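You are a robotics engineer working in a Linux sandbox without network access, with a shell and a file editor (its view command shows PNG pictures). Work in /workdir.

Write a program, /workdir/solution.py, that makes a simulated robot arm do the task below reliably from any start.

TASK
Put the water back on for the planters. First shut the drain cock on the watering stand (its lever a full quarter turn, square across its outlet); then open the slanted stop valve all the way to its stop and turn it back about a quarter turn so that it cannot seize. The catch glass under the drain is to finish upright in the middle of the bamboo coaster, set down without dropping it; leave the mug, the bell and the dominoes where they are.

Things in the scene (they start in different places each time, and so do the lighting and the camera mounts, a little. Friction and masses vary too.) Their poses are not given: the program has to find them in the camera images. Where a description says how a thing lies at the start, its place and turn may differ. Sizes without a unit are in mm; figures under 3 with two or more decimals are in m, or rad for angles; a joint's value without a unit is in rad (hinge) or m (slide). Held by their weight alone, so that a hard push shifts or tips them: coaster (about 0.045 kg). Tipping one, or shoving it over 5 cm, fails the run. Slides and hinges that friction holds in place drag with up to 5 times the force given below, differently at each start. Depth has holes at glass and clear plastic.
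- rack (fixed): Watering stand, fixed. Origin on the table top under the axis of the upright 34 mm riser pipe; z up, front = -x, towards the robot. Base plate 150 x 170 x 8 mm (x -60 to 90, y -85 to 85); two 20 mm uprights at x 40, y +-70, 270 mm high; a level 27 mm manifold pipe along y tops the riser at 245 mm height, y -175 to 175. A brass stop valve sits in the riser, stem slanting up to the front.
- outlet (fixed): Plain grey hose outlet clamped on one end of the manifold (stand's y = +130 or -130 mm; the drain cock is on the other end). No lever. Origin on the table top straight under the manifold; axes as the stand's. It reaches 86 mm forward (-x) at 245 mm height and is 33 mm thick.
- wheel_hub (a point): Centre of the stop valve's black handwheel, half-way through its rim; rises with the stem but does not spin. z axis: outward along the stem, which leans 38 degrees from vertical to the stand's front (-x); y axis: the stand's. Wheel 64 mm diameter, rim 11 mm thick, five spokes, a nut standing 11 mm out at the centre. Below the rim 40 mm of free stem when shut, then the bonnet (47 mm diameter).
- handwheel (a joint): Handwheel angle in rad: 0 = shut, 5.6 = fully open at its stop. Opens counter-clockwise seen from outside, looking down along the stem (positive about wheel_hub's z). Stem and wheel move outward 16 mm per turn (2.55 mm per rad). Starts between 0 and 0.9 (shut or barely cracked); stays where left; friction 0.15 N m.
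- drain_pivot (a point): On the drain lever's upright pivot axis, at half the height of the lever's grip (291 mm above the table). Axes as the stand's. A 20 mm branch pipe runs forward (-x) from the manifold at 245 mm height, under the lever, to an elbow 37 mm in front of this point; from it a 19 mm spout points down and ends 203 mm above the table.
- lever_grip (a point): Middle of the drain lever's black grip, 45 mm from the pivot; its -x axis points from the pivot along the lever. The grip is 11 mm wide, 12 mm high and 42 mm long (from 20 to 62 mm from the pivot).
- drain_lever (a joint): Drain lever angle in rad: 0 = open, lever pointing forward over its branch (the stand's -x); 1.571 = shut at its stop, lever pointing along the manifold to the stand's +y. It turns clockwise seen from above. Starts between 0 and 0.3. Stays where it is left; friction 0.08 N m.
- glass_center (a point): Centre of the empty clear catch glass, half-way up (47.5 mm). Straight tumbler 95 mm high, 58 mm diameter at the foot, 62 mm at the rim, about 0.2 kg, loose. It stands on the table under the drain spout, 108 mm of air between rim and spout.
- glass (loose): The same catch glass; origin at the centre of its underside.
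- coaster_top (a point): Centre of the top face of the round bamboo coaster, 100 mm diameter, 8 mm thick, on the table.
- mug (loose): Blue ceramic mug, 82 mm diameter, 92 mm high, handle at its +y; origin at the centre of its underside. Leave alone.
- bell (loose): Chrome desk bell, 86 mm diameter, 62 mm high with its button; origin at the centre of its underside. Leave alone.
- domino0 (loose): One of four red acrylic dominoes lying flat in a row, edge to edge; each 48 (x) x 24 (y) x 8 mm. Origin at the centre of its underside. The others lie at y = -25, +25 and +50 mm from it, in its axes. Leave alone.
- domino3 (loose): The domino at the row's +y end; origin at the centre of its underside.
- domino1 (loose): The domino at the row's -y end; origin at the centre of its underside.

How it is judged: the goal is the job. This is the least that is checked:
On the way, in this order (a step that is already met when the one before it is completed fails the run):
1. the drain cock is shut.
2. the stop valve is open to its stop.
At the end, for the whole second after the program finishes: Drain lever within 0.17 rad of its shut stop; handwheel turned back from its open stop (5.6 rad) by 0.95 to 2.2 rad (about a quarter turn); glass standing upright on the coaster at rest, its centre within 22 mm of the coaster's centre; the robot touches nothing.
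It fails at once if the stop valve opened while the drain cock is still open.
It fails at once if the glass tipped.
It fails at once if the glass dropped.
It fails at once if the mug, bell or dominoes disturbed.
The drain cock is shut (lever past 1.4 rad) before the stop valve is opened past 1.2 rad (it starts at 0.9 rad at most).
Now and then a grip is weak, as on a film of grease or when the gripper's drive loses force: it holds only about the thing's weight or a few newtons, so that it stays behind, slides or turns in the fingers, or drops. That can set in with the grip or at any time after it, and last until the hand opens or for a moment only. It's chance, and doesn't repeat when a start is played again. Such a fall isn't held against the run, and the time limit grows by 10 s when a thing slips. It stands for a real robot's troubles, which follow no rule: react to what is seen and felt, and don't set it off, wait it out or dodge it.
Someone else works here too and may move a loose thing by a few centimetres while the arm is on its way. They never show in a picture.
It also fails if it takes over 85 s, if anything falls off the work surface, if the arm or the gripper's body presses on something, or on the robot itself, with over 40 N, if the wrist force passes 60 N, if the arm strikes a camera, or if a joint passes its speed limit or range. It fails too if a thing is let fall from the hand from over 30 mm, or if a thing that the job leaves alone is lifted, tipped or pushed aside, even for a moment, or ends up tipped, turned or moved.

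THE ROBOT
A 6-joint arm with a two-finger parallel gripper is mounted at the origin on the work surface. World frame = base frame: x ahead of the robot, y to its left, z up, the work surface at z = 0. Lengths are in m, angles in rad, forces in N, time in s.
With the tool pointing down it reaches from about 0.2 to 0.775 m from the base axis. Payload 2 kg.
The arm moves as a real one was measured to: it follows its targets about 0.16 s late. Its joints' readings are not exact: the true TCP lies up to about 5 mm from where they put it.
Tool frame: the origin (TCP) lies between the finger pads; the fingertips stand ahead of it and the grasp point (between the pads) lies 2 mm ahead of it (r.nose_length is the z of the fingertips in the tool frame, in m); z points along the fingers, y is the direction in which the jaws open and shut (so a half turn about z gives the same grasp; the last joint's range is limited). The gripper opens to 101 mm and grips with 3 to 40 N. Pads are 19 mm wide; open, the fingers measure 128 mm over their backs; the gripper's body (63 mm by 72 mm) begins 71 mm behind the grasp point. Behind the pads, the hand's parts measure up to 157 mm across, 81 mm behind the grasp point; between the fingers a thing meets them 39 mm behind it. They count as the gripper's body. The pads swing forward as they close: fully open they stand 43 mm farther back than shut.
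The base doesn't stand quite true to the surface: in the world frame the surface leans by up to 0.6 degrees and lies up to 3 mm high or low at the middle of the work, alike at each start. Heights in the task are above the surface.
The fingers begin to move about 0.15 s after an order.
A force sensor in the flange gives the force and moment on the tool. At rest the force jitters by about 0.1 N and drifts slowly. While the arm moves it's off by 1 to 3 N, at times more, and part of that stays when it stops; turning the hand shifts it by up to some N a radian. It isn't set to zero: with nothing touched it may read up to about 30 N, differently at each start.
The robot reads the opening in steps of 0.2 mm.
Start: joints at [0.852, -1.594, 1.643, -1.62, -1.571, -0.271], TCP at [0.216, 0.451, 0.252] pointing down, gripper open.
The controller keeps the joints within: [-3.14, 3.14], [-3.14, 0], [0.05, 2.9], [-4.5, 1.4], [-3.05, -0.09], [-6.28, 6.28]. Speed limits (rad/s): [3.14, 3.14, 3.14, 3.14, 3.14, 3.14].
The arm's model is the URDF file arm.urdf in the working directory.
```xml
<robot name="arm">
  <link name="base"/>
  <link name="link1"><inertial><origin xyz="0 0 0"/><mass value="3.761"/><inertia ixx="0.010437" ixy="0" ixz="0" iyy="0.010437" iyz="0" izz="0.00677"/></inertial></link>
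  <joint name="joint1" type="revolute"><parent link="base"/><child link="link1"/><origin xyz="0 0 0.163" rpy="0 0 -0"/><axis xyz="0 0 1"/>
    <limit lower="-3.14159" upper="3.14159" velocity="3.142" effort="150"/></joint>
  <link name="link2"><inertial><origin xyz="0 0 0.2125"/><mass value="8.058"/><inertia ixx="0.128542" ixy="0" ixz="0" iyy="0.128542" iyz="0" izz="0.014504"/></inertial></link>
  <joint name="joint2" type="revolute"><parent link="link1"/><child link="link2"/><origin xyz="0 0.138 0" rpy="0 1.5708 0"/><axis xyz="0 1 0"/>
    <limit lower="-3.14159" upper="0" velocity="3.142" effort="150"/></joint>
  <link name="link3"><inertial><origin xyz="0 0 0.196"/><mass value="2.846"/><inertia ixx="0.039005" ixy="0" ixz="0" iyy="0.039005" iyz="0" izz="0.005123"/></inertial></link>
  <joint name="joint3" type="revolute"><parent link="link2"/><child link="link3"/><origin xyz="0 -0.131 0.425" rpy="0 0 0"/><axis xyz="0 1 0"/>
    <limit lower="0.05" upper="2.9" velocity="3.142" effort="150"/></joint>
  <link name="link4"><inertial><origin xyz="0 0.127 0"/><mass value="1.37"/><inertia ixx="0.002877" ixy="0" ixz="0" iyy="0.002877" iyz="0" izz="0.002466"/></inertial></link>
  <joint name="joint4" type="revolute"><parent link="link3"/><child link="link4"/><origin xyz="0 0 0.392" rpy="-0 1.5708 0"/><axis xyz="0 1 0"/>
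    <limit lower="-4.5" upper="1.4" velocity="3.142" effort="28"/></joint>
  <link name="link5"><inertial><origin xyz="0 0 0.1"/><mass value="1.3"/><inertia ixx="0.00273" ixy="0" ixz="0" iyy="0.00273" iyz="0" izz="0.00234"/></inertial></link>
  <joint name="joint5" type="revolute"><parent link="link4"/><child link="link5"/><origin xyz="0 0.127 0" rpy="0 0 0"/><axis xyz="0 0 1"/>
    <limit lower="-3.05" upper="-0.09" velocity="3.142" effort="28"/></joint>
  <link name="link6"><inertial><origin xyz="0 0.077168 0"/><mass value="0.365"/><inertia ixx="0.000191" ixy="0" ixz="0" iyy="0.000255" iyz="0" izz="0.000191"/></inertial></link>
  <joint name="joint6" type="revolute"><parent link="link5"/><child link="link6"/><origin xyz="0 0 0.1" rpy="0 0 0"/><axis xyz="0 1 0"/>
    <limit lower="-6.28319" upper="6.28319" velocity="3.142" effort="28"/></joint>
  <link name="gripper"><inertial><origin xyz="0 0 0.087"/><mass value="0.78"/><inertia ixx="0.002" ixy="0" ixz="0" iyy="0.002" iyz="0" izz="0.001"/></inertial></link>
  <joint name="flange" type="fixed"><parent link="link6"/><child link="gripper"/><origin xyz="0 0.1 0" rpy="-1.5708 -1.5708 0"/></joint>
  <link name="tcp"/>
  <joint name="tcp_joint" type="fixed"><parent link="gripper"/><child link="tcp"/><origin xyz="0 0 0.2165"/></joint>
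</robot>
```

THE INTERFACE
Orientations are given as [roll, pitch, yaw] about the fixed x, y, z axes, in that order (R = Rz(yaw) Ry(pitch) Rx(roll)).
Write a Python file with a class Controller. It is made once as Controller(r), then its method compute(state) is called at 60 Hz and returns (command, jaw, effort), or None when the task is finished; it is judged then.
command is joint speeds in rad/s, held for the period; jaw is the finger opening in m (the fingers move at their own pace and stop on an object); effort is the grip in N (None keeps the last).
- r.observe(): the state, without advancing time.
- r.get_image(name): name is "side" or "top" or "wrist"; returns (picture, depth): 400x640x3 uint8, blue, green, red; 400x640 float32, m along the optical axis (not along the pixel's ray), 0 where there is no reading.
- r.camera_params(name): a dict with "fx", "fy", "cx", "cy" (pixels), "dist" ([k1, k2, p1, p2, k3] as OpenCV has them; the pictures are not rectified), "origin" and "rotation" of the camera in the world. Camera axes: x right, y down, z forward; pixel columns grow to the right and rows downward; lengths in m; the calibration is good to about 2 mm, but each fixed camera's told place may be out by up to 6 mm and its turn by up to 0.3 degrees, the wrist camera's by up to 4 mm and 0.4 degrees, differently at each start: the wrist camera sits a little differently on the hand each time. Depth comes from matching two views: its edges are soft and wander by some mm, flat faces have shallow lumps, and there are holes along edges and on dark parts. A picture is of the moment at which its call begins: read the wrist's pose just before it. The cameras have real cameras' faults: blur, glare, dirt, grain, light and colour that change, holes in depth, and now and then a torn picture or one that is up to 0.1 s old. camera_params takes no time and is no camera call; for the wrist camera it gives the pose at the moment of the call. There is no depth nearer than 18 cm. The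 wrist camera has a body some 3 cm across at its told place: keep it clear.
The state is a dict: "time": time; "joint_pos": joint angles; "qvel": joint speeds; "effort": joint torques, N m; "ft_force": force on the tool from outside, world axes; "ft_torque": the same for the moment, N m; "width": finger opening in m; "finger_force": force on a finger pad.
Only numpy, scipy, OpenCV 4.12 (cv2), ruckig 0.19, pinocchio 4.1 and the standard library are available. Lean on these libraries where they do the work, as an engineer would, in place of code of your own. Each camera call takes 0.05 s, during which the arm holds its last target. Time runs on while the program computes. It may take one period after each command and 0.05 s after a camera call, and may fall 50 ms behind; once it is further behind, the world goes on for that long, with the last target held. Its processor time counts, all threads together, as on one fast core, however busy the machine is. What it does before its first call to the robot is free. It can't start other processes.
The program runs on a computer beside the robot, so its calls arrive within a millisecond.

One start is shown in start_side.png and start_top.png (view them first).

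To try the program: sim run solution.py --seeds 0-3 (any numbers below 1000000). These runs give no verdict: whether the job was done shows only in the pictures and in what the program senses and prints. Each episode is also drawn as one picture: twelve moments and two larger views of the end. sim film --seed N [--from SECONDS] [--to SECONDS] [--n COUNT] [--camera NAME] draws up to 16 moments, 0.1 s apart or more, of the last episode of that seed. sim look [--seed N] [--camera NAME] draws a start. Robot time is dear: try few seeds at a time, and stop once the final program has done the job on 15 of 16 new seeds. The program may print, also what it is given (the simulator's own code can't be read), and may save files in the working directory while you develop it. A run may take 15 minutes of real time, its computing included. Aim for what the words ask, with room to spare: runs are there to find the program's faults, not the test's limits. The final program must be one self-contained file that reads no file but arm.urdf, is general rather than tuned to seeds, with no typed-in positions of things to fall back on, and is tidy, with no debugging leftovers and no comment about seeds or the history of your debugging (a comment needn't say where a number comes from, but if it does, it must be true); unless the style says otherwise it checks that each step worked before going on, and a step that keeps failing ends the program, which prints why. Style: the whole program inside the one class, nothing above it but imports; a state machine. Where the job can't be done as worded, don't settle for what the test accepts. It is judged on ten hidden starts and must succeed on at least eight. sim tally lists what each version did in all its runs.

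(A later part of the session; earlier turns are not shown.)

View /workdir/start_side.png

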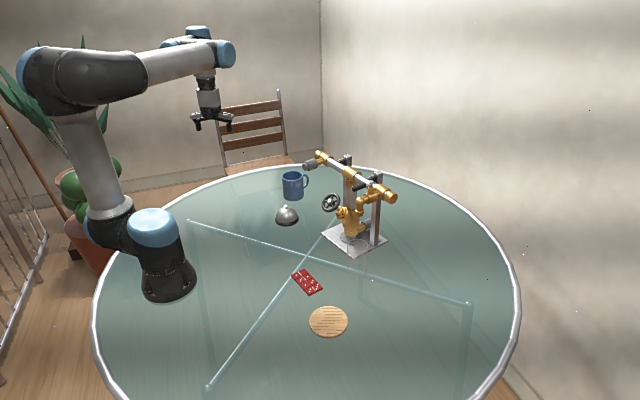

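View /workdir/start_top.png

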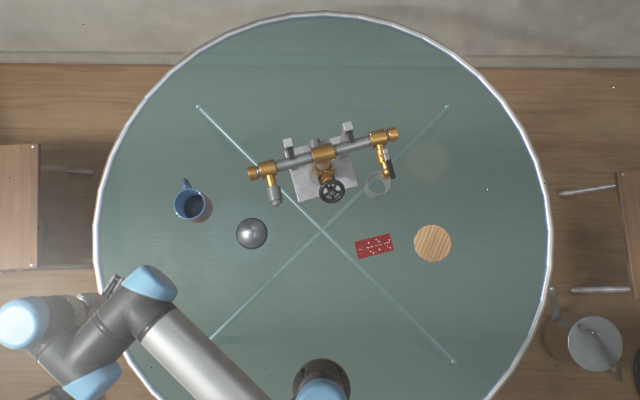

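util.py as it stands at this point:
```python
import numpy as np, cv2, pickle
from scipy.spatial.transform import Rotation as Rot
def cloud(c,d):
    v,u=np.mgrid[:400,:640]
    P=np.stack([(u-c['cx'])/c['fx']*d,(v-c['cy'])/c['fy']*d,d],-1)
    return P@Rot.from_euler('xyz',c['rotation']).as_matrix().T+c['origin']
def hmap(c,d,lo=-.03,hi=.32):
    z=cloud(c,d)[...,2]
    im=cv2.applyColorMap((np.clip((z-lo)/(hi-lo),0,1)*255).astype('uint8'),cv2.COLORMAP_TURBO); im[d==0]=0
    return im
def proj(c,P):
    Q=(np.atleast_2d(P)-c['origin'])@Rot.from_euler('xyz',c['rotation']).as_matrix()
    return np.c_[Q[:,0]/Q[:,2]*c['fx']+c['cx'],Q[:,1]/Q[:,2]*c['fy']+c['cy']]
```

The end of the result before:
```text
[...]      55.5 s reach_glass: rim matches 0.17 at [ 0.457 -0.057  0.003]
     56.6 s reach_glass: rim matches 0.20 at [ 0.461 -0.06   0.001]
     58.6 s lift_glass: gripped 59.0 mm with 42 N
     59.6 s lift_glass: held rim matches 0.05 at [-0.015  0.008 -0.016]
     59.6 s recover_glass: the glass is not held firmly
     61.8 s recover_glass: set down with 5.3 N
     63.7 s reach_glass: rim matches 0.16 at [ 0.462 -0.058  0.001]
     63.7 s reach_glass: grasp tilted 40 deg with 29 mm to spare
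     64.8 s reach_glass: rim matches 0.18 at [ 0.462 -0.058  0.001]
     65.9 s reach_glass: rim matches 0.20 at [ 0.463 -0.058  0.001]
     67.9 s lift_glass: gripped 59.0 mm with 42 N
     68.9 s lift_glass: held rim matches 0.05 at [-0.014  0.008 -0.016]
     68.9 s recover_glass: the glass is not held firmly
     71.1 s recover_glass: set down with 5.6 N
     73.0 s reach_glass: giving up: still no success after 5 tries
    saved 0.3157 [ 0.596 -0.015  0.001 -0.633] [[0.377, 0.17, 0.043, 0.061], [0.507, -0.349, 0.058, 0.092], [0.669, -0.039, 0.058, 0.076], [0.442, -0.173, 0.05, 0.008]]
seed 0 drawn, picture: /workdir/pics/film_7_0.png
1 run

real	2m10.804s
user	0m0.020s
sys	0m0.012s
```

```bash
cd /workdir; cat > show.py <<'E'
from util import *
import sys
D=pickle.load(open(f'data/r_{sys.argv[1]}.pkl','rb')); names=sys.argv[2].split(','); n0=int(sys.argv[3]) if len(sys.argv)>3 else 0
I=[]
for k,v in enumerate(D['views']):
    if v['name'] in names and v['n']=='wrist':
        im=v['im'].astype('float32'); im=np.clip(im*max(1,110/im.mean()),0,255).astype('uint8'); cv2.putText(im,f"{k} {v['name']} {v['t']:.1f}",(5,20),0,.6,(0,0,255),2); I.append(im)
I=I[n0:n0+9]
while len(I)%3: I.append(I[0]*0)
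cv2.imwrite('m.png',np.vstack([np.hstack(I[i:i+3]) for i in range(0,len(I),3)]))
E
python3 show.py 0.3157 reach_glass,lift_glass
cat > lg.py <<'E'
from util import *
import sys
np.set_printoptions(suppress=True,linewidth=200)
D=pickle.load(open(f'data/r_{sys.argv[1]}.pkl','rb')); a,b,k=float(sys.argv[2]),float(sys.argv[3]),int(sys.argv[4])
y=D['stand'][3]; n=np.array([-.6157*np.cos(y),-.6157*np.sin(y),.788])
for l in [l for l in D['log'] if a<=l['time']<=b][::k]:
    print('%.2f'%l['time'],l['name'],'w %.4f ff %.1f'%(l['width'],l['finger_force']),'F',l['ft_force'].round(1),'Tn %.2f'%(l['ft_torque']@n),l['ft_torque'].round(2),l['pose'].round(4),l['wa'] and round(l['wa'],2))
E
python3 lg.py 0.3157 5 8.8 6;python3 lg.py 0.3157 15.4 23 9; python3 lg.py 0.3157 30.2 34 6; python3 lg.py 0.3157 39 43.8 6
```

View /workdir/m.png

```text
5.00 push_lever w -0.0000 ff 0.0 F [ 0.4 -5.5 -7.8] Tn 0.07 [-0.14  0.06 -0.03] [ 0.4363 -0.0831  0.2977 -0.6322  0.     -1.6638] None
5.10 push_lever w -0.0000 ff 0.0 F [-1.  -4.8 -8.6] Tn 0.06 [-0.14  0.06 -0.04] [ 0.4363 -0.0831  0.2952 -0.6322  0.     -1.6638] None
5.20 push_lever w -0.0000 ff 0.0 F [-0.2 -5.7 -8.2] Tn 0.07 [-0.15  0.06 -0.03] [ 0.4363 -0.0831  0.2951 -0.6322  0.     -1.6638] None
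5.30 push_lever w -0.0000 ff 0.0 F [ 0.7 -4.8 -8.1] Tn 0.05 [-0.13  0.04 -0.03] [ 0.4363 -0.0831  0.2951 -0.6322  0.     -1.6638] None
5.40 push_lever w -0.0000 ff 0.0 F [ 0.1 -4.5 -8. ] Tn 0.06 [-0.14  0.04 -0.03] [ 0.4363 -0.0831  0.2951 -0.6322  0.     -1.6638] None
5.50 push_lever w -0.0000 ff 0.0 F [ 0.1 -5.1 -7.9] Tn 0.07 [-0.15  0.05 -0.02] [ 0.4365 -0.0823  0.2951 -0.6322  0.     -1.6472] None
5.60 push_lever w -0.0000 ff 0.0 F [-0.4 -4.9 -7.3] Tn 0.08 [-0.15  0.07 -0.03] [ 0.4372 -0.0796  0.2951 -0.6322  0.     -1.5905] None
5.70 push_lever w -0.0000 ff 0.0 F [ 0.  -5.7 -7.7] Tn 0.08 [-0.17  0.05 -0.03] [ 0.4388 -0.0753  0.2951 -0.6322  0.     -1.4972] None
5.80 push_lever w -0.0000 ff 0.0 F [-0.4 -5.2 -7.8] Tn 0.08 [-0.13  0.09 -0.02] [ 0.4409 -0.0708  0.2951 -0.6322  0.     -1.3972] None
5.90 push_lever w 0.0000 ff 2.6 F [ -4.8 -11.2  -6.1] Tn 1.11 [-1.55  1.12 -0.09] [ 0.4435 -0.0666  0.2951 -0.6322  0.     -1.2972] None
6.00 push_lever w 0.0000 ff 2.5 F [-3.  -8.5 -7. ] Tn 1.09 [-1.62  0.98 -0.09] [ 0.4465 -0.0627  0.2951 -0.6322  0.     -1.1972] None
6.10 push_lever w 0.0000 ff 2.4 F [-4.  -8.9 -6.8] Tn 1.15 [-1.84  0.88 -0.1 ] [ 0.4498 -0.0591  0.2951 -0.6322  0.     -1.0972] None
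6.20 push_lever w 0.0000 ff 2.4 F [ -4.4 -10.2  -7.1] Tn 1.23 [-2.02  0.85 -0.11] [ 0.4535 -0.0558  0.2951 -0.6322  0.     -0.9972] None
6.30 push_lever w 0.0000 ff 2.3 F [ -6.8 -10.3  -7.1] Tn 1.25 [-1.95  1.04 -0.12] [ 0.4575 -0.0529  0.2951 -0.6322  0.     -0.8972] None
6.40 push_lever w 0.0000 ff 2.3 F [-6.9 -8.4 -7.6] Tn 1.23 [-1.74  1.23 -0.11] [ 0.4618 -0.0504  0.2951 -0.6322  0.     -0.7972] None
6.50 push_lever w 0.0000 ff 2.3 F [-8.7 -8.2 -7.5] Tn 1.23 [-1.61  1.4  -0.11] [ 0.4663 -0.0484  0.2951 -0.6322  0.     -0.6972] None
6.60 push_lever w 0.0000 ff 2.3 F [-8.2 -7.8 -7.1] Tn 1.19 [-1.46  1.51 -0.11] [ 0.471  -0.0468  0.2951 -0.6322  0.     -0.5972] None
6.70 push_lever w 0.0000 ff 2.3 F [-6.6 -5.5 -6.3] Tn 1.12 [-1.24  1.62 -0.1 ] [ 0.4758 -0.0457  0.2951 -0.6322  0.     -0.4972] None
6.80 push_lever w 0.0000 ff 2.2 F [-9.5 -4.6 -7.6] Tn 1.06 [-1.03  1.75 -0.12] [ 0.4807 -0.0451  0.2951 -0.6322  0.     -0.3972] None
6.90 push_lever w 0.0000 ff 2.2 F [-9.7 -3.9 -4.5] Tn 1.02 [-0.9   1.81 -0.11] [ 0.4848 -0.045   0.2951 -0.6322  0.     -0.3131] None
7.00 push_lever w 0.0000 ff 2.2 F [-9.4 -2.4 -7. ] Tn 0.94 [-0.7   1.85 -0.1 ] [ 0.4879 -0.0451  0.2951 -0.6322  0.     -0.2513] None
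7.10 push_lever w 0.0000 ff 2.1 F [-9.3 -1.  -6.3] Tn 0.87 [-0.55  1.86 -0.1 ] [ 0.4901 -0.0453  0.2951 -0.6322  0.     -0.2059] None
7.20 push_lever w 0.0000 ff 2.1 F [-9.4 -0.5 -7.2] Tn 0.83 [-0.49  1.87 -0.11] [ 0.4917 -0.0456  0.2951 -0.6322  0.     -0.1725] None
7.30 push_lever w 0.0000 ff 2.1 F [-9.3 -1.6 -7.3] Tn 0.82 [-0.45  1.85 -0.09] [ 0.4929 -0.0458  0.2951 -0.6322  0.     -0.1479] None
7.40 push_lever w 0.0000 ff 2.1 F [-9.3 -0.6 -6.3] Tn 0.80 [-0.4   1.87 -0.11] [ 0.4938 -0.0459  0.2951 -0.6322  0.     -0.1298] None
7.50 push_lever w 0.0000 ff 2.0 F [-8.9  0.2 -6.5] Tn 0.75 [-0.32  1.86 -0.11] [ 0.4946 -0.0461  0.2951 -0.6322  0.     -0.1138] None
7.60 push_lever w 0.0000 ff 2.0 F [-8.8  0.3 -7.5] Tn 0.74 [-0.3   1.87 -0.12] [ 0.4953 -0.0462  0.2951 -0.6322  0.     -0.0978] None
7.70 push_lever w 0.0000 ff 2.0 F [-9.2  0.6 -7.6] Tn 0.74 [-0.28  1.88 -0.1 ] [ 0.4961 -0.0464  0.2951 -0.6322  0.     -0.0818] None
7.80 push_lever w 0.0000 ff 2.0 F [-8.9  1.  -7.2] Tn 0.68 [-0.19  1.86 -0.11] [ 0.4969 -0.0466  0.2951 -0.6322  0.     -0.0658] None
7.90 push_lever w 0.0000 ff 3.1 F [-11.1   1.8  -6. ] Tn 0.80 [ 0.03  2.54 -0.14] [ 0.4976 -0.0468  0.2951 -0.6322  0.     -0.0498] None
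8.00 push_lever w 0.0000 ff 5.0 F [-15.4   2.7  -4.5] Tn 0.98 [ 0.47  3.73 -0.18] [ 0.4984 -0.0471  0.2951 -0.6322  0.     -0.0338] None
8.10 push_lever w 0.0000 ff 6.9 F [-18.    5.1  -3.2] Tn 1.10 [ 0.97  4.86 -0.24] [ 0.4991 -0.0473  0.2951 -0.6322  0.     -0.0178] None
8.20 push_lever w 0.0002 ff 8.9 F [-22.4   6.1  -1.7] Tn 1.26 [ 1.46  6.01 -0.26] [ 0.4992 -0.0473  0.2951 -0.6322  0.     -0.0172] None
8.30 push_lever w 0.0002 ff 9.4 F [-23.2   6.5  -1. ] Tn 1.28 [ 1.64  6.35 -0.27] [ 0.4962 -0.0468  0.2951 -0.6322  0.     -0.079 ] None
8.40 push_lever w 0.0002 ff 4.5 F [-13.7   2.9  -4.4] Tn 0.79 [ 0.51  3.25 -0.17] [ 0.4909 -0.0458  0.2951 -0.6322  0.     -0.1885] None
8.50 push_lever w 0.0000 ff 0.0 F [-2.9  1.7 -7.9] Tn -0.06 [ 0.09  0.02 -0.03] [ 0.4876 -0.0451  0.2951 -0.6322  0.     -0.2561] None
8.60 push_lever w -0.0000 ff 0.0 F [-2.8 -0.4 -8.5] Tn -0.01 [ 0.05  0.08 -0.01] [ 0.4873 -0.0451  0.2951 -0.6322  0.     -0.2625] None
8.70 push_lever w -0.0000 ff 0.0 F [-3.4  0.2 -7.6] Tn -0.02 [ 0.06  0.09 -0.02] [ 0.4873 -0.0451  0.2988 -0.6322  0.     -0.2625] None
8.80 push_lever w -0.0000 ff 0.0 F [-2.8  0.7 -9.2] Tn -0.03 [ 0.07  0.07 -0.02] [ 0.4873 -0.0451  0.3134 -0.6322  0.     -0.2625] None
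15.40 turn_wheel w 0.0820 ff 0.0 F [ -2.2   0.8 -10. ] Tn -0.06 [ 0.86  1.04 -0.02] [ 0.5285  0.0322  0.1769 -0.6327  0.6632  0.    ] 0.28
15.55 turn_wheel w 0.0820 ff 0.0 F [ -2.3  -0.2 -11.5] Tn -0.06 [ 0.85  1.04 -0.03] [ 0.5325  0.0291  0.1702 -0.6327  0.6632  0.    ] 0.28
15.70 turn_wheel w 0.0820 ff 0.0 F [ -1.8   1.5 -10.1] Tn -0.07 [ 0.86  1.02 -0.02] [ 0.5326  0.029   0.17   -0.6327  0.6632  0.    ] 0.28
15.85 turn_wheel w 0.0820 ff 0.0 F [ -2.9   1.2 -10.5] Tn -0.08 [ 0.85  1.06 -0.05] [ 0.5326  0.029   0.17   -0.6327  0.6632  0.    ] 0.28
16.00 turn_wheel w 0.0820 ff 0.0 F [ -2.7   1.7 -10.4] Tn -0.08 [ 0.87  1.05 -0.04] [ 0.5326  0.029   0.17   -0.6327  0.6632  0.    ] 0.28
16.15 turn_wheel w 0.0770 ff 0.0 F [ -2.5   1.5 -10.8] Tn -0.07 [ 0.86  1.02 -0.02] [ 0.5326  0.029   0.17   -0.6327  0.6632  0.    ] 0.28
16.30 turn_wheel w 0.0629 ff 36.0 F [-18.9   5.6   0.2] Tn -0.09 [ 0.61  3.42 -1.31] [ 0.5325  0.0291  0.1701 -0.6327  0.6632  0.    ] 0.28
16.45 turn_wheel w 0.0629 ff 39.4 F [-11.8   3.5  -4.5] Tn -0.10 [ 0.6   2.36 -0.84] [ 0.5322  0.0291  0.1703 -0.6327  0.6632  0.    ] 0.28
16.60 turn_wheel w 0.0626 ff 41.7 F [-6.   2.1 -7.7] Tn -0.16 [ 0.68  1.51 -0.47] [ 0.5321  0.0292  0.1704 -0.6327  0.6632 -0.0233] 0.3
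16.75 turn_wheel w 0.0626 ff 42.6 F [-4.3  1.6 -8.9] Tn -0.25 [ 0.76  1.17 -0.38] [ 0.532   0.0293  0.1706 -0.6327  0.6632 -0.1333] 0.41
16.90 turn_wheel w 0.0626 ff 42.8 F [-2.   0.8 -9.2] Tn -0.24 [ 0.78  1.03 -0.29] [ 0.5317  0.0295  0.171  -0.6327  0.6632 -0.3311] 0.61
17.05 turn_wheel w 0.0626 ff 43.0 F [-2.3 -0.1 -8.7] Tn -0.26 [ 0.88  0.98 -0.23] [ 0.5314  0.0297  0.1714 -0.6327  0.6632 -0.5561] 0.84
17.20 turn_wheel w 0.0626 ff 43.1 F [-2.4 -1.1 -9.8] Tn -0.26 [ 0.93  0.92 -0.17] [ 0.5311  0.0299  0.1719 -0.6327  0.6632 -0.7811] 1.06
17.35 turn_wheel w 0.0626 ff 43.2 F [-2.2 -0.8 -9.6] Tn -0.27 [ 0.99  0.81 -0.09] [ 0.5308  0.0301  0.1723 -0.6327  0.6632 -1.0061] 1.29
17.50 turn_wheel w 0.0626 ff 43.3 F [-1.9 -0.6 -9.6] Tn -0.26 [ 1.06  0.75 -0.01] [ 0.5306  0.0303  0.1728 -0.6327  0.6632 -1.2311] 1.51
17.65 turn_wheel w 0.0626 ff 43.3 F [-1.5 -0.7 -9.8] Tn -0.26 [1.1  0.74 0.02] [ 0.5303  0.0305  0.1732 -0.6327  0.6632 -1.4561] 1.74
17.80 turn_wheel w 0.0626 ff 43.3 F [-1.1 -1.7 -7.8] Tn -0.25 [1.16 0.71 0.09] [ 0.53    0.0308  0.1737 -0.6327  0.6632 -1.6811] 1.96
17.95 turn_wheel w 0.0626 ff 43.3 F [-1.6 -0.1 -6.9] Tn -0.25 [1.24 0.7  0.13] [ 0.5297  0.031   0.1741 -0.6327  0.6632 -1.9061] 2.19
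18.10 turn_wheel w 0.0626 ff 43.3 F [-2.4 -2.6 -7.8] Tn -0.25 [1.31 0.78 0.15] [ 0.5294  0.0312  0.1746 -0.6327  0.6632 -2.1311] 2.41
18.25 turn_wheel w 0.0626 ff 43.4 F [-2.2 -2.9 -8.2] Tn -0.23 [1.42 0.89 0.18] [ 0.5291  0.0314  0.175  -0.6327  0.6632 -2.3561] 2.64
18.40 turn_wheel w 0.0626 ff 43.4 F [-1.2 -1.7 -6.5] Tn -0.23 [1.5  1.05 0.16] [ 0.5288  0.0316  0.1755 -0.6327  0.6632 -2.5811] 2.86
18.55 turn_wheel w 0.0626 ff 43.5 F [-2.8 -1.6 -5.5] Tn -0.21 [1.58 1.29 0.13] [ 0.5285  0.0319  0.1759 -0.6327  0.6632 -2.8061] 3.09
18.70 turn_wheel w 0.0626 ff 43.5 F [-0.5 -2.6 -6.3] Tn -0.22 [1.6  1.45 0.06] [ 0.5281  0.0321  0.1763 -0.6327  0.6632 -3.0311] 3.31
18.85 turn_wheel w 0.0626 ff 43.4 F [-0.8 -1.2 -5.8] Tn -0.22 [ 1.58  1.59 -0.02] [ 0.5278  0.0323  0.1768 -0.6327  0.6632 -3.2561] 3.54
19.00 turn_wheel w 0.0626 ff 43.5 F [-0.9 -2.6 -5.1] Tn -0.21 [ 1.55  1.77 -0.1 ] [ 0.5274  0.0325  0.1772 -0.6327  0.6632 -3.4811] 3.76
19.15 turn_wheel w 0.0626 ff 43.5 F [-0.4 -1.9 -4.6] Tn -0.21 [ 1.47  1.93 -0.23] [ 0.5271  0.0327  0.1777 -0.6327  0.6632 -3.7061] 3.99
19.30 turn_wheel w 0.0626 ff 43.5 F [-0.9 -0.4 -5.2] Tn -0.20 [ 1.35  1.98 -0.32] [ 0.5267  0.0329  0.1781 -0.6327  0.6632 -3.9311] 4.21
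19.45 turn_wheel w 0.0626 ff 43.4 F [ 1.1  1.2 -5.3] Tn -0.21 [ 1.2   1.89 -0.38] [ 0.5264  0.0331  0.1786 -0.6327  0.6632 -4.1561] 4.44
19.60 turn_wheel w 0.0626 ff 43.4 F [ 2.5  1.1 -7.2] Tn -0.21 [ 1.02  1.87 -0.48] [ 0.5261  0.0333  0.179  -0.6327  0.6632 -4.3811] 4.66
19.75 turn_wheel w 0.0626 ff 43.4 F [ 1.   0.7 -6.7] Tn -0.21 [ 0.81  1.81 -0.6 ] [ 0.5258  0.0335  0.1795 -0.6327  0.6632 -4.6061] 4.89
19.90 turn_wheel w 0.0626 ff 43.4 F [ 1.   0.5 -7.2] Tn -0.22 [ 0.61  1.63 -0.65] [ 0.5255  0.0337  0.1799 -0.6327  0.6632 -4.8311] 5.11
20.05 turn_wheel w 0.0626 ff 43.5 F [ 2.2  0.5 -9.5] Tn -0.22 [ 0.46  1.4  -0.64] [ 0.5253  0.0339  0.1803 -0.6327  0.6632 -5.0122] 5.29
20.20 turn_wheel w 0.0626 ff 43.8 F [ 2.4  0.9 -9.2] Tn -0.22 [ 0.36  1.21 -0.61] [ 0.5251  0.034   0.1805 -0.6327  0.6632 -5.1263] 5.41
20.35 turn_wheel w 0.0626 ff 44.1 F [  2.3   0.4 -10.1] Tn -0.20 [ 0.26  0.98 -0.54] [ 0.525   0.034   0.1807 -0.6327  0.6632 -5.1982] 5.48
20.50 turn_wheel w 0.0626 ff 44.2 F [  2.8   0.7 -10.5] Tn -0.20 [ 0.28  0.88 -0.49] [ 0.525   0.0341  0.1808 -0.6327  0.6632 -5.246 ] 5.53
20.65 turn_wheel w 0.0626 ff 44.3 F [  3.6   0.5 -10.9] Tn -0.20 [ 0.25  0.81 -0.46] [ 0.5249  0.0341  0.1809 -0.6327  0.6632 -5.291 ] 5.57
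20.80 turn_wheel w 0.0626 ff 44.3 F [  2.4   0.5 -10.4] Tn -0.20 [ 0.25  0.78 -0.46] [ 0.5249  0.0342  0.1809 -0.6327  0.6632 -5.336 ] 5.62
20.95 turn_wheel w 0.0626 ff 44.5 F [  2.7   0.9 -11.3] Tn -0.88 [ 0.68  0.59 -0.95] [ 0.5248  0.0342  0.181  -0.6327  0.6632 -5.3707] 5.65
21.10 turn_wheel w 0.0626 ff 44.6 F [  2.1   1.3 -11.5] Tn -1.91 [ 1.36  0.46 -1.78] [ 0.5249  0.0341  0.1809 -0.6327  0.6632 -5.3226] 5.6
21.25 turn_wheel w 0.0626 ff 44.6 F [ 3.4  0.8 -9.8] Tn -0.08 [ 0.17  0.84 -0.38] [ 0.5251  0.034   0.1806 -0.6327  0.6632 -5.1651] 5.44
21.40 turn_wheel w 0.0626 ff 44.6 F [  3.3   1.9 -10.2] Tn 0.14 [-0.    1.   -0.29] [ 0.5253  0.0338  0.1802 -0.6327  0.6632 -4.9701] 5.25
21.55 turn_wheel w 0.0626 ff 44.7 F [ 1.4  2.  -8.4] Tn 0.16 [ 0.08  1.28 -0.34] [ 0.5256  0.0336  0.1798 -0.6327  0.6632 -4.7751] 5.05
21.70 turn_wheel w 0.0626 ff 44.8 F [ 1.4  0.8 -7.5] Tn 0.17 [ 0.19  1.54 -0.37] [ 0.5258  0.0334  0.1794 -0.6327  0.6632 -4.5801] 4.86
21.85 turn_wheel w 0.0626 ff 44.8 F [ 3.5  1.2 -5.4] Tn 0.17 [ 0.35  1.7  -0.34] [ 0.5261  0.0333  0.179  -0.6327  0.6632 -4.3851] 4.66
22.00 turn_wheel w 0.0626 ff 44.8 F [ 1.5  1.8 -5.4] Tn 0.17 [ 0.55  1.84 -0.28] [ 0.5263  0.0331  0.1786 -0.6327  0.6632 -4.1901] 4.47
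22.15 turn_wheel w 0.0626 ff 44.9 F [ 2.2  1.5 -6.2] Tn 0.18 [ 0.76  1.85 -0.15] [ 0.5266  0.0329  0.1783 -0.6327  0.6632 -3.9951] 4.27
22.30 turn_wheel w 0.0626 ff 44.9 F [ 3.3  1.3 -5.5] Tn 0.18 [0.95 1.78 0.  ] [ 0.5268  0.0327  0.1779 -0.6327  0.6632 -3.8231] 4.1
22.45 turn_wheel w 0.0626 ff 44.8 F [ 2.9  0.9 -4.9] Tn 0.17 [1.11 1.67 0.14] [ 0.5269  0.0327  0.1778 -0.6327  0.6632 -3.7558] 4.03
22.60 turn_wheel w 0.0626 ff 44.8 F [ 2.2  0.1 -5.1] Tn 0.16 [1.13 1.63 0.17] [ 0.5269  0.0327  0.1778 -0.6327  0.6632 -3.7538] 4.03
22.75 turn_wheel w 0.0626 ff 44.8 F [ 3.5 -0.1 -6. ] Tn 0.16 [1.16 1.6  0.2 ] [ 0.5269  0.0327  0.1778 -0.6327  0.6632 -3.7538] 4.03
22.90 turn_wheel w 0.0641 ff 3.2 F [ 7.3 -1.9 -8.4] Tn 0.01 [ 0.2   0.88 -0.27] [ 0.5269  0.0327  0.1778 -0.6327  0.6632 -3.7538] 4.03
30.20 lift_glass w 0.1009 ff 0.0 F [ -2.1   1.2 -10. ] Tn -0.06 [ 0.76  0.91 -0.02] [ 0.455  -0.065   0.0613 -0.6327  0.5934 -6.2832] 4.04
30.30 lift_glass w 0.1009 ff 0.0 F [-2.1  1.2 -9.9] Tn -0.06 [ 0.76  0.92 -0.02] [ 0.455  -0.065   0.0613 -0.6327  0.5934 -6.2832] 4.04
30.40 lift_glass w 0.0970 ff 0.0 F [-2.   1.3 -9.9] Tn -0.06 [ 0.78  0.92 -0.01] [ 0.455  -0.065   0.0613 -0.6327  0.5934 -6.2832] 4.04
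30.50 lift_glass w 0.0884 ff 0.0 F [-1.8  1.2 -9.9] Tn -0.06 [ 0.77  0.91 -0.02] [ 0.455  -0.065   0.0613 -0.6327  0.5934 -6.2832] 4.04
30.60 lift_glass w 0.0765 ff 0.0 F [-1.8  1.  -9.7] Tn -0.06 [ 0.77  0.92 -0.01] [ 0.455  -0.065   0.0613 -0.6327  0.5934 -6.2832] 4.04
30.70 lift_glass w 0.0614 ff 6.0 F [-1.7  8.  -5.1] Tn -0.31 [ 1.91 -0.23  0.92] [ 0.455  -0.065   0.0613 -0.6327  0.5934 -6.2832] 4.04
30.80 lift_glass w 0.0605 ff 39.1 F [-2.1  1.  -6.4] Tn -0.10 [ 0.42  0.31 -0.01] [ 0.455  -0.065   0.0613 -0.6327  0.5934 -6.2832] 4.04
30.90 lift_glass w 0.0590 ff 28.7 F [-3.2  1.2 -9.7] Tn 0.06 [ 0.7   1.28 -0.07] [ 0.455  -0.065   0.0613 -0.6327  0.5934 -6.2832] 4.04
31.00 lift_glass w 0.0595 ff 6.3 F [ -2.9   1.1 -10.4] Tn -0.07 [ 0.86  1.05 -0.04] [ 0.455  -0.065   0.0613 -0.6327  0.5934 -6.2832] 4.04
31.10 lift_glass w 0.0598 ff 5.9 F [ -2.8   1.1 -10.2] Tn -0.08 [ 0.83  1.03 -0.06] [ 0.455  -0.065   0.0613 -0.6327  0.5934 -6.2832] 4.04
31.20 lift_glass w 0.0598 ff 5.9 F [ -2.7   1.1 -10.4] Tn -0.08 [ 0.82  1.02 -0.05] [ 0.455  -0.065   0.0613 -0.6327  0.5934 -6.2832] 4.04
31.30 lift_glass w 0.0598 ff 5.9 F [ -2.8   1.1 -10.5] Tn -0.08 [ 0.84  1.05 -0.06] [ 0.455  -0.065   0.0623 -0.6327  0.5934 -6.2832] 4.04
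31.40 lift_glass w 0.0598 ff 5.9 F [ -2.5   1.  -11. ] Tn -0.07 [ 0.85  1.06 -0.05] [ 0.455  -0.065   0.0655 -0.6327  0.5934 -6.2832] 4.04
31.50 lift_glass w 0.0598 ff 5.9 F [ -3.    1.  -11.2] Tn -0.07 [ 0.84  1.07 -0.05] [ 0.455  -0.065   0.0708 -0.6327  0.5934 -6.2832] 4.04
31.60 lift_glass w 0.0590 ff 45.0 F [ -2.4   0.5 -12.9] Tn -0.06 [ 0.96  1.19 -0.02] [ 0.455  -0.065   0.0767 -0.6327  0.5934 -6.2832] 4.04
31.70 lift_glass w 0.0590 ff 45.0 F [ -2.    1.5 -12.7] Tn -0.07 [ 1.01  1.23 -0.01] [ 0.455  -0.065   0.0811 -0.6327  0.5934 -6.2832] 4.04
31.80 lift_glass w 0.0590 ff 45.0 F [ -2.    0.7 -12.2] Tn -0.07 [ 0.98  1.21 -0.03] [ 0.455  -0.065   0.0831 -0.6327  0.5934 -6.2832] 4.04
31.90 lift_glass w 0.0590 ff 45.0 F [ -1.9   0.7 -12.9] Tn -0.06 [ 0.96  1.2  -0.02] [ 0.455  -0.065   0.0833 -0.6327  0.5934 -6.2832] 4.04
32.00 lift_glass w 0.0590 ff 45.0 F [ -2.    1.4 -12.9] Tn -0.07 [ 1.01  1.21 -0.02] [ 0.455  -0.065   0.0833 -0.6327  0.5934 -6.2832] 4.04
32.10 lift_glass w 0.0590 ff 45.0 F [ -2.1   1.3 -12.8] Tn -0.07 [ 1.01  1.22 -0.01] [ 0.455  -0.065   0.0833 -0.6327  0.5934 -6.2832] 4.04
32.20 recover_glass w 0.0590 ff 45.0 F [ -2.1   1.1 -12.7] Tn -0.07 [ 1.    1.22 -0.02] [ 0.455  -0.065   0.0833 -0.6327  0.5934 -6.2832] 4.04
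32.30 recover_glass w 0.0590 ff 45.0 F [ -2.    1.1 -12.6] Tn -0.07 [ 1.    1.22 -0.02] [ 0.455  -0.065   0.0833 -0.6327  0.5934 -6.2832] 4.04
32.40 recover_glass w 0.0590 ff 45.0 F [ -2.2   1.6 -12.5] Tn -0.06 [ 0.99  1.2  -0.02] [ 0.455  -0.065   0.0803 -0.6327  0.5934 -6.2832] 4.04
32.50 recover_glass w 0.0590 ff 45.0 F [ -2.6   1.7 -12.4] Tn -0.08 [ 1.    1.23 -0.03] [ 0.455  -0.065   0.0774 -0.6327  0.5934 -6.2832] 4.04
32.60 recover_glass w 0.0590 ff 45.0 F [ -2.4  -0.  -11.9] Tn -0.06 [ 0.98  1.22 -0.02] [ 0.455  -0.065   0.0751 -0.6327  0.5934 -6.2832] 4.04
32.70 recover_glass w 0.0590 ff 45.0 F [ -1.8   1.6 -11.7] Tn -0.07 [ 1.01  1.23 -0.02] [ 0.455  -0.065   0.0733 -0.6327  0.5934 -6.2832] 4.04
32.80 recover_glass w 0.0590 ff 45.0 F [ -2.7   0.9 -12. ] Tn -0.06 [ 0.99  1.24 -0.03] [ 0.455  -0.065   0.072  -0.6327  0.5934 -6.2832] 4.04
32.90 recover_glass w 0.0590 ff 45.0 F [ -2.9   1.1 -11.8] Tn -0.06 [ 0.99  1.26 -0.03] [ 0.455  -0.065   0.0709 -0.6327  0.5934 -6.2832] 4.04
33.00 recover_glass w 0.0590 ff 45.0 F [ -2.6   1.2 -11.3] Tn -0.07 [ 1.    1.22 -0.02] [ 0.455  -0.065   0.0701 -0.6327  0.5934 -6.2832] 4.04
33.10 recover_glass w 0.0590 ff 45.0 F [ -2.5   1.7 -11.3] Tn -0.06 [ 0.99  1.22 -0.02] [ 0.455  -0.065   0.0693 -0.6327  0.5934 -6.2832] 4.04
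33.20 recover_glass w 0.0590 ff 45.0 F [ -2.    1.2 -11.7] Tn -0.06 [ 0.98  1.22 -0.02] [ 0.455  -0.065   0.0685 -0.6327  0.5934 -6.2832] 4.04
33.30 recover_glass w 0.0590 ff 45.0 F [ -1.7   1.5 -12. ] Tn -0.05 [ 0.98  1.21 -0.01] [ 0.455  -0.065   0.0677 -0.6327  0.5934 -6.2832] 4.04
33.40 recover_glass w 0.0590 ff 45.0 F [ -1.9   1.6 -11.8] Tn -0.06 [ 0.98  1.2  -0.02] [ 0.455  -0.065   0.0669 -0.6327  0.5934 -6.2832] 4.04
33.50 recover_glass w 0.0590 ff 45.0 F [ -2.3   1.8 -12.1] Tn -0.07 [ 1.01  1.22 -0.02] [ 0.455  -0.065   0.0661 -0.6327  0.5934 -6.2832] 4.04
33.60 recover_glass w 0.0590 ff 45.0 F [ -1.9   0.9 -12.6] Tn -0.07 [ 1.    1.22 -0.02] [ 0.455  -0.065   0.0653 -0.6327  0.5934 -6.2832] 4.04
33.70 recover_glass w 0.0590 ff 45.0 F [ -1.9   1.4 -12. ] Tn -0.07 [ 1.01  1.22 -0.02] [ 0.455  -0.065   0.0645 -0.6327  0.5934 -6.2832] 4.04
33.80 recover_glass w 0.0590 ff 45.4 F [-2.6  1.3 -6. ] Tn -0.12 [ 0.56  0.58 -0.07] [ 0.455  -0.065   0.0646 -0.6327  0.5934 -6.2832] 4.04
33.90 recover_glass w 0.0590 ff 45.5 F [-3.2  1.1 -3.9] Tn -0.12 [ 0.41  0.39 -0.08] [ 0.455  -0.065   0.0646 -0.6327  0.5934 -6.2832] 4.04
34.00 recover_glass w 0.0641 ff 0.0 F [-2.1  0.8 -9.9] Tn -0.06 [ 0.8   0.98 -0.03] [ 0.455  -0.065   0.0646 -0.6327  0.5934 -6.2832] 4.04
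39.00 reach_glass w 0.1009 ff 0.0 F [ -2.5   1.5 -10.1] Tn -0.07 [ 0.87  1.06 -0.03] [ 0.4613 -0.0661  0.0619 -0.6327  0.6981 -6.2832] 4.04
39.10 reach_glass w 0.1009 ff 0.0 F [-2.7  2.3 -9.9] Tn -0.07 [ 0.89  1.07 -0.02] [ 0.4613 -0.0661  0.0619 -0.6327  0.6981 -6.2832] 4.04
39.20 lift_glass w 0.1009 ff 0.0 F [ -2.8   2.1 -10.5] Tn -0.07 [ 0.9   1.07 -0.02] [ 0.4613 -0.0661  0.0619 -0.6327  0.6981 -6.2832] 4.04
39.30 lift_glass w 0.1009 ff 0.0 F [ -2.7   1.9 -10.3] Tn -0.07 [ 0.9   1.07 -0.02] [ 0.4613 -0.0661  0.0619 -0.6327  0.6981 -6.2832] 4.04
39.40 lift_glass w 0.0982 ff 0.0 F [ -2.5   1.8 -10.2] Tn -0.07 [ 0.9   1.06 -0.01] [ 0.4613 -0.0661  0.0619 -0.6327  0.6981 -6.2832] 4.04
39.50 lift_glass w 0.0901 ff 0.0 F [ -2.7   1.9 -10.1] Tn -0.07 [ 0.9   1.09 -0.02] [ 0.4613 -0.0661  0.0619 -0.6327  0.6981 -6.2832] 4.04
39.60 lift_glass w 0.0786 ff 0.0 F [ -2.5   2.  -10.3] Tn -0.07 [ 0.89  1.08 -0.02] [ 0.4613 -0.0661  0.0619 -0.6327  0.6981 -6.2832] 4.04
39.70 lift_glass w 0.0641 ff 1.5 F [-4.5 -0.3 -8.1] Tn -0.07 [ 0.07  1.32 -0.66] [ 0.4613 -0.0661  0.0619 -0.6327  0.6981 -6.2832] 4.04
39.80 lift_glass w 0.0590 ff 42.6 F [-1.9  1.2 -7.7] Tn -0.11 [ 0.65  0.6  -0.  ] [ 0.4613 -0.0661  0.0619 -0.6327  0.6981 -6.2832] 4.04
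39.90 lift_glass w 0.0590 ff 42.6 F [-1.5  1.2 -7.7] Tn -0.11 [ 0.65  0.59 -0.  ] [ 0.4613 -0.0661  0.0619 -0.6327  0.6981 -6.2832] 4.04
40.00 lift_glass w 0.0590 ff 42.6 F [-1.6  1.2 -7.5] Tn -0.11 [ 0.63  0.58 -0.  ] [ 0.4613 -0.0661  0.0619 -0.6327  0.6981 -6.2832] 4.04
40.10 lift_glass w 0.0590 ff 42.7 F [-1.7  1.  -8. ] Tn -0.12 [ 0.66  0.6  -0.01] [ 0.4613 -0.0661  0.0629 -0.6327  0.6981 -6.2832] 4.04
40.20 lift_glass w 0.0590 ff 42.5 F [ -1.8   1.3 -12.2] Tn -0.06 [ 1.13  1.4  -0.01] [ 0.4613 -0.0661  0.0661 -0.6327  0.6981 -6.2832] 4.04
40.30 lift_glass w 0.0590 ff 42.5 F [ -2.7   2.  -13.2] Tn -0.08 [ 1.17  1.43 -0.02] [ 0.4613 -0.0661  0.0714 -0.6327  0.6981 -6.2832] 4.04
40.40 lift_glass w 0.0590 ff 42.5 F [ -2.4   1.1 -12.7] Tn -0.07 [ 1.14  1.43 -0.03] [ 0.4613 -0.0661  0.0773 -0.6327  0.6981 -6.2832] 4.04
40.50 lift_glass w 0.0590 ff 42.5 F [ -1.9   0.5 -13. ] Tn -0.07 [ 1.13  1.43 -0.04] [ 0.4613 -0.0661  0.0817 -0.6327  0.6981 -6.2832] 4.04
40.60 lift_glass w 0.0590 ff 42.5 F [ -1.7   1.8 -13.6] Tn -0.06 [1.14 1.38 0.  ] [ 0.4613 -0.0661  0.0837 -0.6327  0.6981 -6.2832] 4.04
40.70 lift_glass w 0.0590 ff 42.5 F [ -2.1   0.3 -12.5] Tn -0.07 [ 1.12  1.38 -0.02] [ 0.4613 -0.0661  0.0839 -0.6327  0.6981 -6.2832] 4.04
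40.80 lift_glass w 0.0590 ff 42.5 F [ -2.4   1.3 -13.4] Tn -0.07 [ 1.15  1.4  -0.01] [ 0.4613 -0.0661  0.0839 -0.6327  0.6981 -6.2832] 4.04
40.90 lift_glass w 0.0590 ff 42.5 F [ -2.5   1.3 -12.9] Tn -0.08 [ 1.15  1.42 -0.04] [ 0.4613 -0.0661  0.0839 -0.6327  0.6981 -6.2832] 4.04
41.15 recover_glass w 0.0590 ff 42.5 F [ -2.7   1.5 -12.8] Tn -0.08 [ 1.16  1.42 -0.02] [ 0.4613 -0.0661  0.0839 -0.6327  0.6981 -6.2832] 4.04
41.25 recover_glass w 0.0590 ff 42.5 F [ -2.6   1.5 -13.3] Tn -0.06 [ 1.15  1.42 -0.02] [ 0.4613 -0.0661  0.0839 -0.6327  0.6981 -6.2832] 4.04
41.35 recover_glass w 0.0590 ff 42.5 F [ -2.5   1.3 -13.2] Tn -0.07 [ 1.14  1.42 -0.02] [ 0.4613 -0.0661  0.0814 -0.6327  0.6981 -6.2832] 4.04
41.45 recover_glass w 0.0590 ff 42.5 F [ -1.6   1.  -12.9] Tn -0.06 [ 1.13  1.38 -0.  ] [ 0.4613 -0.0661  0.0784 -0.6327  0.6981 -6.2832] 4.04
41.55 recover_glass w 0.0590 ff 42.5 F [ -2.5   1.6 -12.3] Tn -0.07 [ 1.15  1.41 -0.01] [ 0.4613 -0.0661  0.076  -0.6327  0.6981 -6.2832] 4.04
41.65 recover_glass w 0.0590 ff 42.5 F [ -2.4   1.  -13.4] Tn -0.07 [ 1.15  1.41 -0.02] [ 0.4613 -0.0661  0.0742 -0.6327  0.6981 -6.2832] 4.04
41.75 recover_glass w 0.0590 ff 42.5 F [ -1.9   1.3 -12.4] Tn -0.06 [ 1.13  1.41 -0.02] [ 0.4613 -0.0661  0.0728 -0.6327  0.6981 -6.2832] 4.04
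41.85 recover_glass w 0.0590 ff 42.5 F [ -2.7   0.7 -13. ] Tn -0.06 [ 1.13  1.4  -0.02] [ 0.4613 -0.0661  0.0717 -0.6327  0.6981 -6.2832] 4.04
41.95 recover_glass w 0.0590 ff 42.5 F [ -1.8   0.2 -12.4] Tn -0.06 [ 1.11  1.38 -0.02] [ 0.4613 -0.0661  0.0708 -0.6327  0.6981 -6.2832] 4.04
42.05 recover_glass w 0.0590 ff 42.5 F [ -1.8   0.7 -13.2] Tn -0.07 [ 1.13  1.4  -0.03] [ 0.4613 -0.0661  0.07   -0.6327  0.6981 -6.2832] 4.04
42.15 recover_glass w 0.0590 ff 42.5 F [ -1.7   0.9 -12.9] Tn -0.06 [ 1.13  1.4  -0.01] [ 0.4613 -0.0661  0.0692 -0.6327  0.6981 -6.2832] 4.04
42.25 recover_glass w 0.0590 ff 42.5 F [ -1.4   0.6 -12.7] Tn -0.06 [ 1.13  1.4  -0.01] [ 0.4613 -0.0661  0.0684 -0.6327  0.6981 -6.2832] 4.04
42.35 recover_glass w 0.0590 ff 42.5 F [ -2.    0.3 -12.5] Tn -0.06 [ 1.11  1.4  -0.03] [ 0.4613 -0.0661  0.0676 -0.6327  0.6981 -6.2832] 4.04
42.45 recover_glass w 0.0590 ff 42.5 F [ -2.    0.6 -12.5] Tn -0.06 [ 1.12  1.4  -0.02] [ 0.4613 -0.0661  0.0668 -0.6327  0.6981 -6.2832] 4.04
42.55 recover_glass w 0.0590 ff 42.5 F [ -2.2   0.8 -11.7] Tn -0.06 [ 1.11  1.38 -0.02] [ 0.4613 -0.0661  0.066  -0.6327  0.6981 -6.2832] 4.04
42.65 recover_glass w 0.0590 ff 42.5 F [ -1.7   0.5 -12.4] Tn -0.06 [ 1.12  1.39 -0.01] [ 0.4613 -0.0661  0.0652 -0.6327  0.6981 -6.2832] 4.04
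42.75 recover_glass w 0.0590 ff 42.5 F [ -1.7   1.  -12.6] Tn -0.05 [ 1.12  1.39 -0.01] [ 0.4613 -0.0661  0.0644 -0.6327  0.6981 -6.2832] 4.04
42.85 recover_glass w 0.0590 ff 42.5 F [ -1.6   1.3 -11.9] Tn -0.06 [ 1.12  1.37 -0.  ] [ 0.4613 -0.0661  0.0636 -0.6327  0.6981 -6.2832] 4.04
42.95 recover_glass w 0.0590 ff 42.5 F [ -2.    1.1 -12.2] Tn -0.06 [ 1.13  1.4  -0.02] [ 0.4613 -0.0661  0.0628 -0.6327  0.6981 -6.2832] 4.04
43.05 recover_glass w 0.0590 ff 42.5 F [ -1.8   1.1 -12.3] Tn -0.07 [ 1.11  1.39 -0.03] [ 0.4613 -0.0661  0.062  -0.6327  0.6981 -6.2832] 4.04
43.15 recover_glass w 0.0590 ff 42.5 F [ -1.8   0.8 -10.4] Tn -0.07 [ 0.91  1.08 -0.02] [ 0.4613 -0.0661  0.0612 -0.6327  0.6981 -6.2832] 4.04
43.25 recover_glass w 0.0590 ff 42.8 F [-2.9  1.5 -4.5] Tn -0.11 [ 0.38  0.36 -0.07] [ 0.4613 -0.0661  0.0616 -0.6327  0.6981 -6.2832] 4.04
43.35 recover_glass w 0.0590 ff 42.9 F [-2.9  1.9 -4.5] Tn -0.09 [ 0.39  0.42 -0.07] [ 0.4613 -0.0661  0.0616 -0.6327  0.6981 -6.2832] 4.04
43.45 recover_glass w 0.0684 ff 0.0 F [ -2.5   1.2 -10.3] Tn -0.07 [ 0.89  1.1  -0.04] [ 0.4613 -0.0661  0.0616 -0.6327  0.6981 -6.2832] 4.04
43.55 recover_glass w 0.0808 ff 0.0 F [ -2.5   1.1 -10.2] Tn -0.07 [ 0.89  1.09 -0.03] [ 0.4613 -0.0661  0.0616 -0.6327  0.6981 -6.2832] 4.04
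43.65 recover_glass w 0.0918 ff 0.0 F [ -2.5   1.1 -10.4] Tn -0.06 [ 0.87  1.07 -0.03] [ 0.4613 -0.0661  0.0616 -0.6327  0.6981 -6.2832] 4.04
43.75 recover_glass w 0.0992 ff 0.0 F [ -2.7   1.  -10.4] Tn -0.06 [ 0.87  1.07 -0.03] [ 0.4613 -0.0661  0.0617 -0.6327  0.6981 -6.2832] 4.04
```

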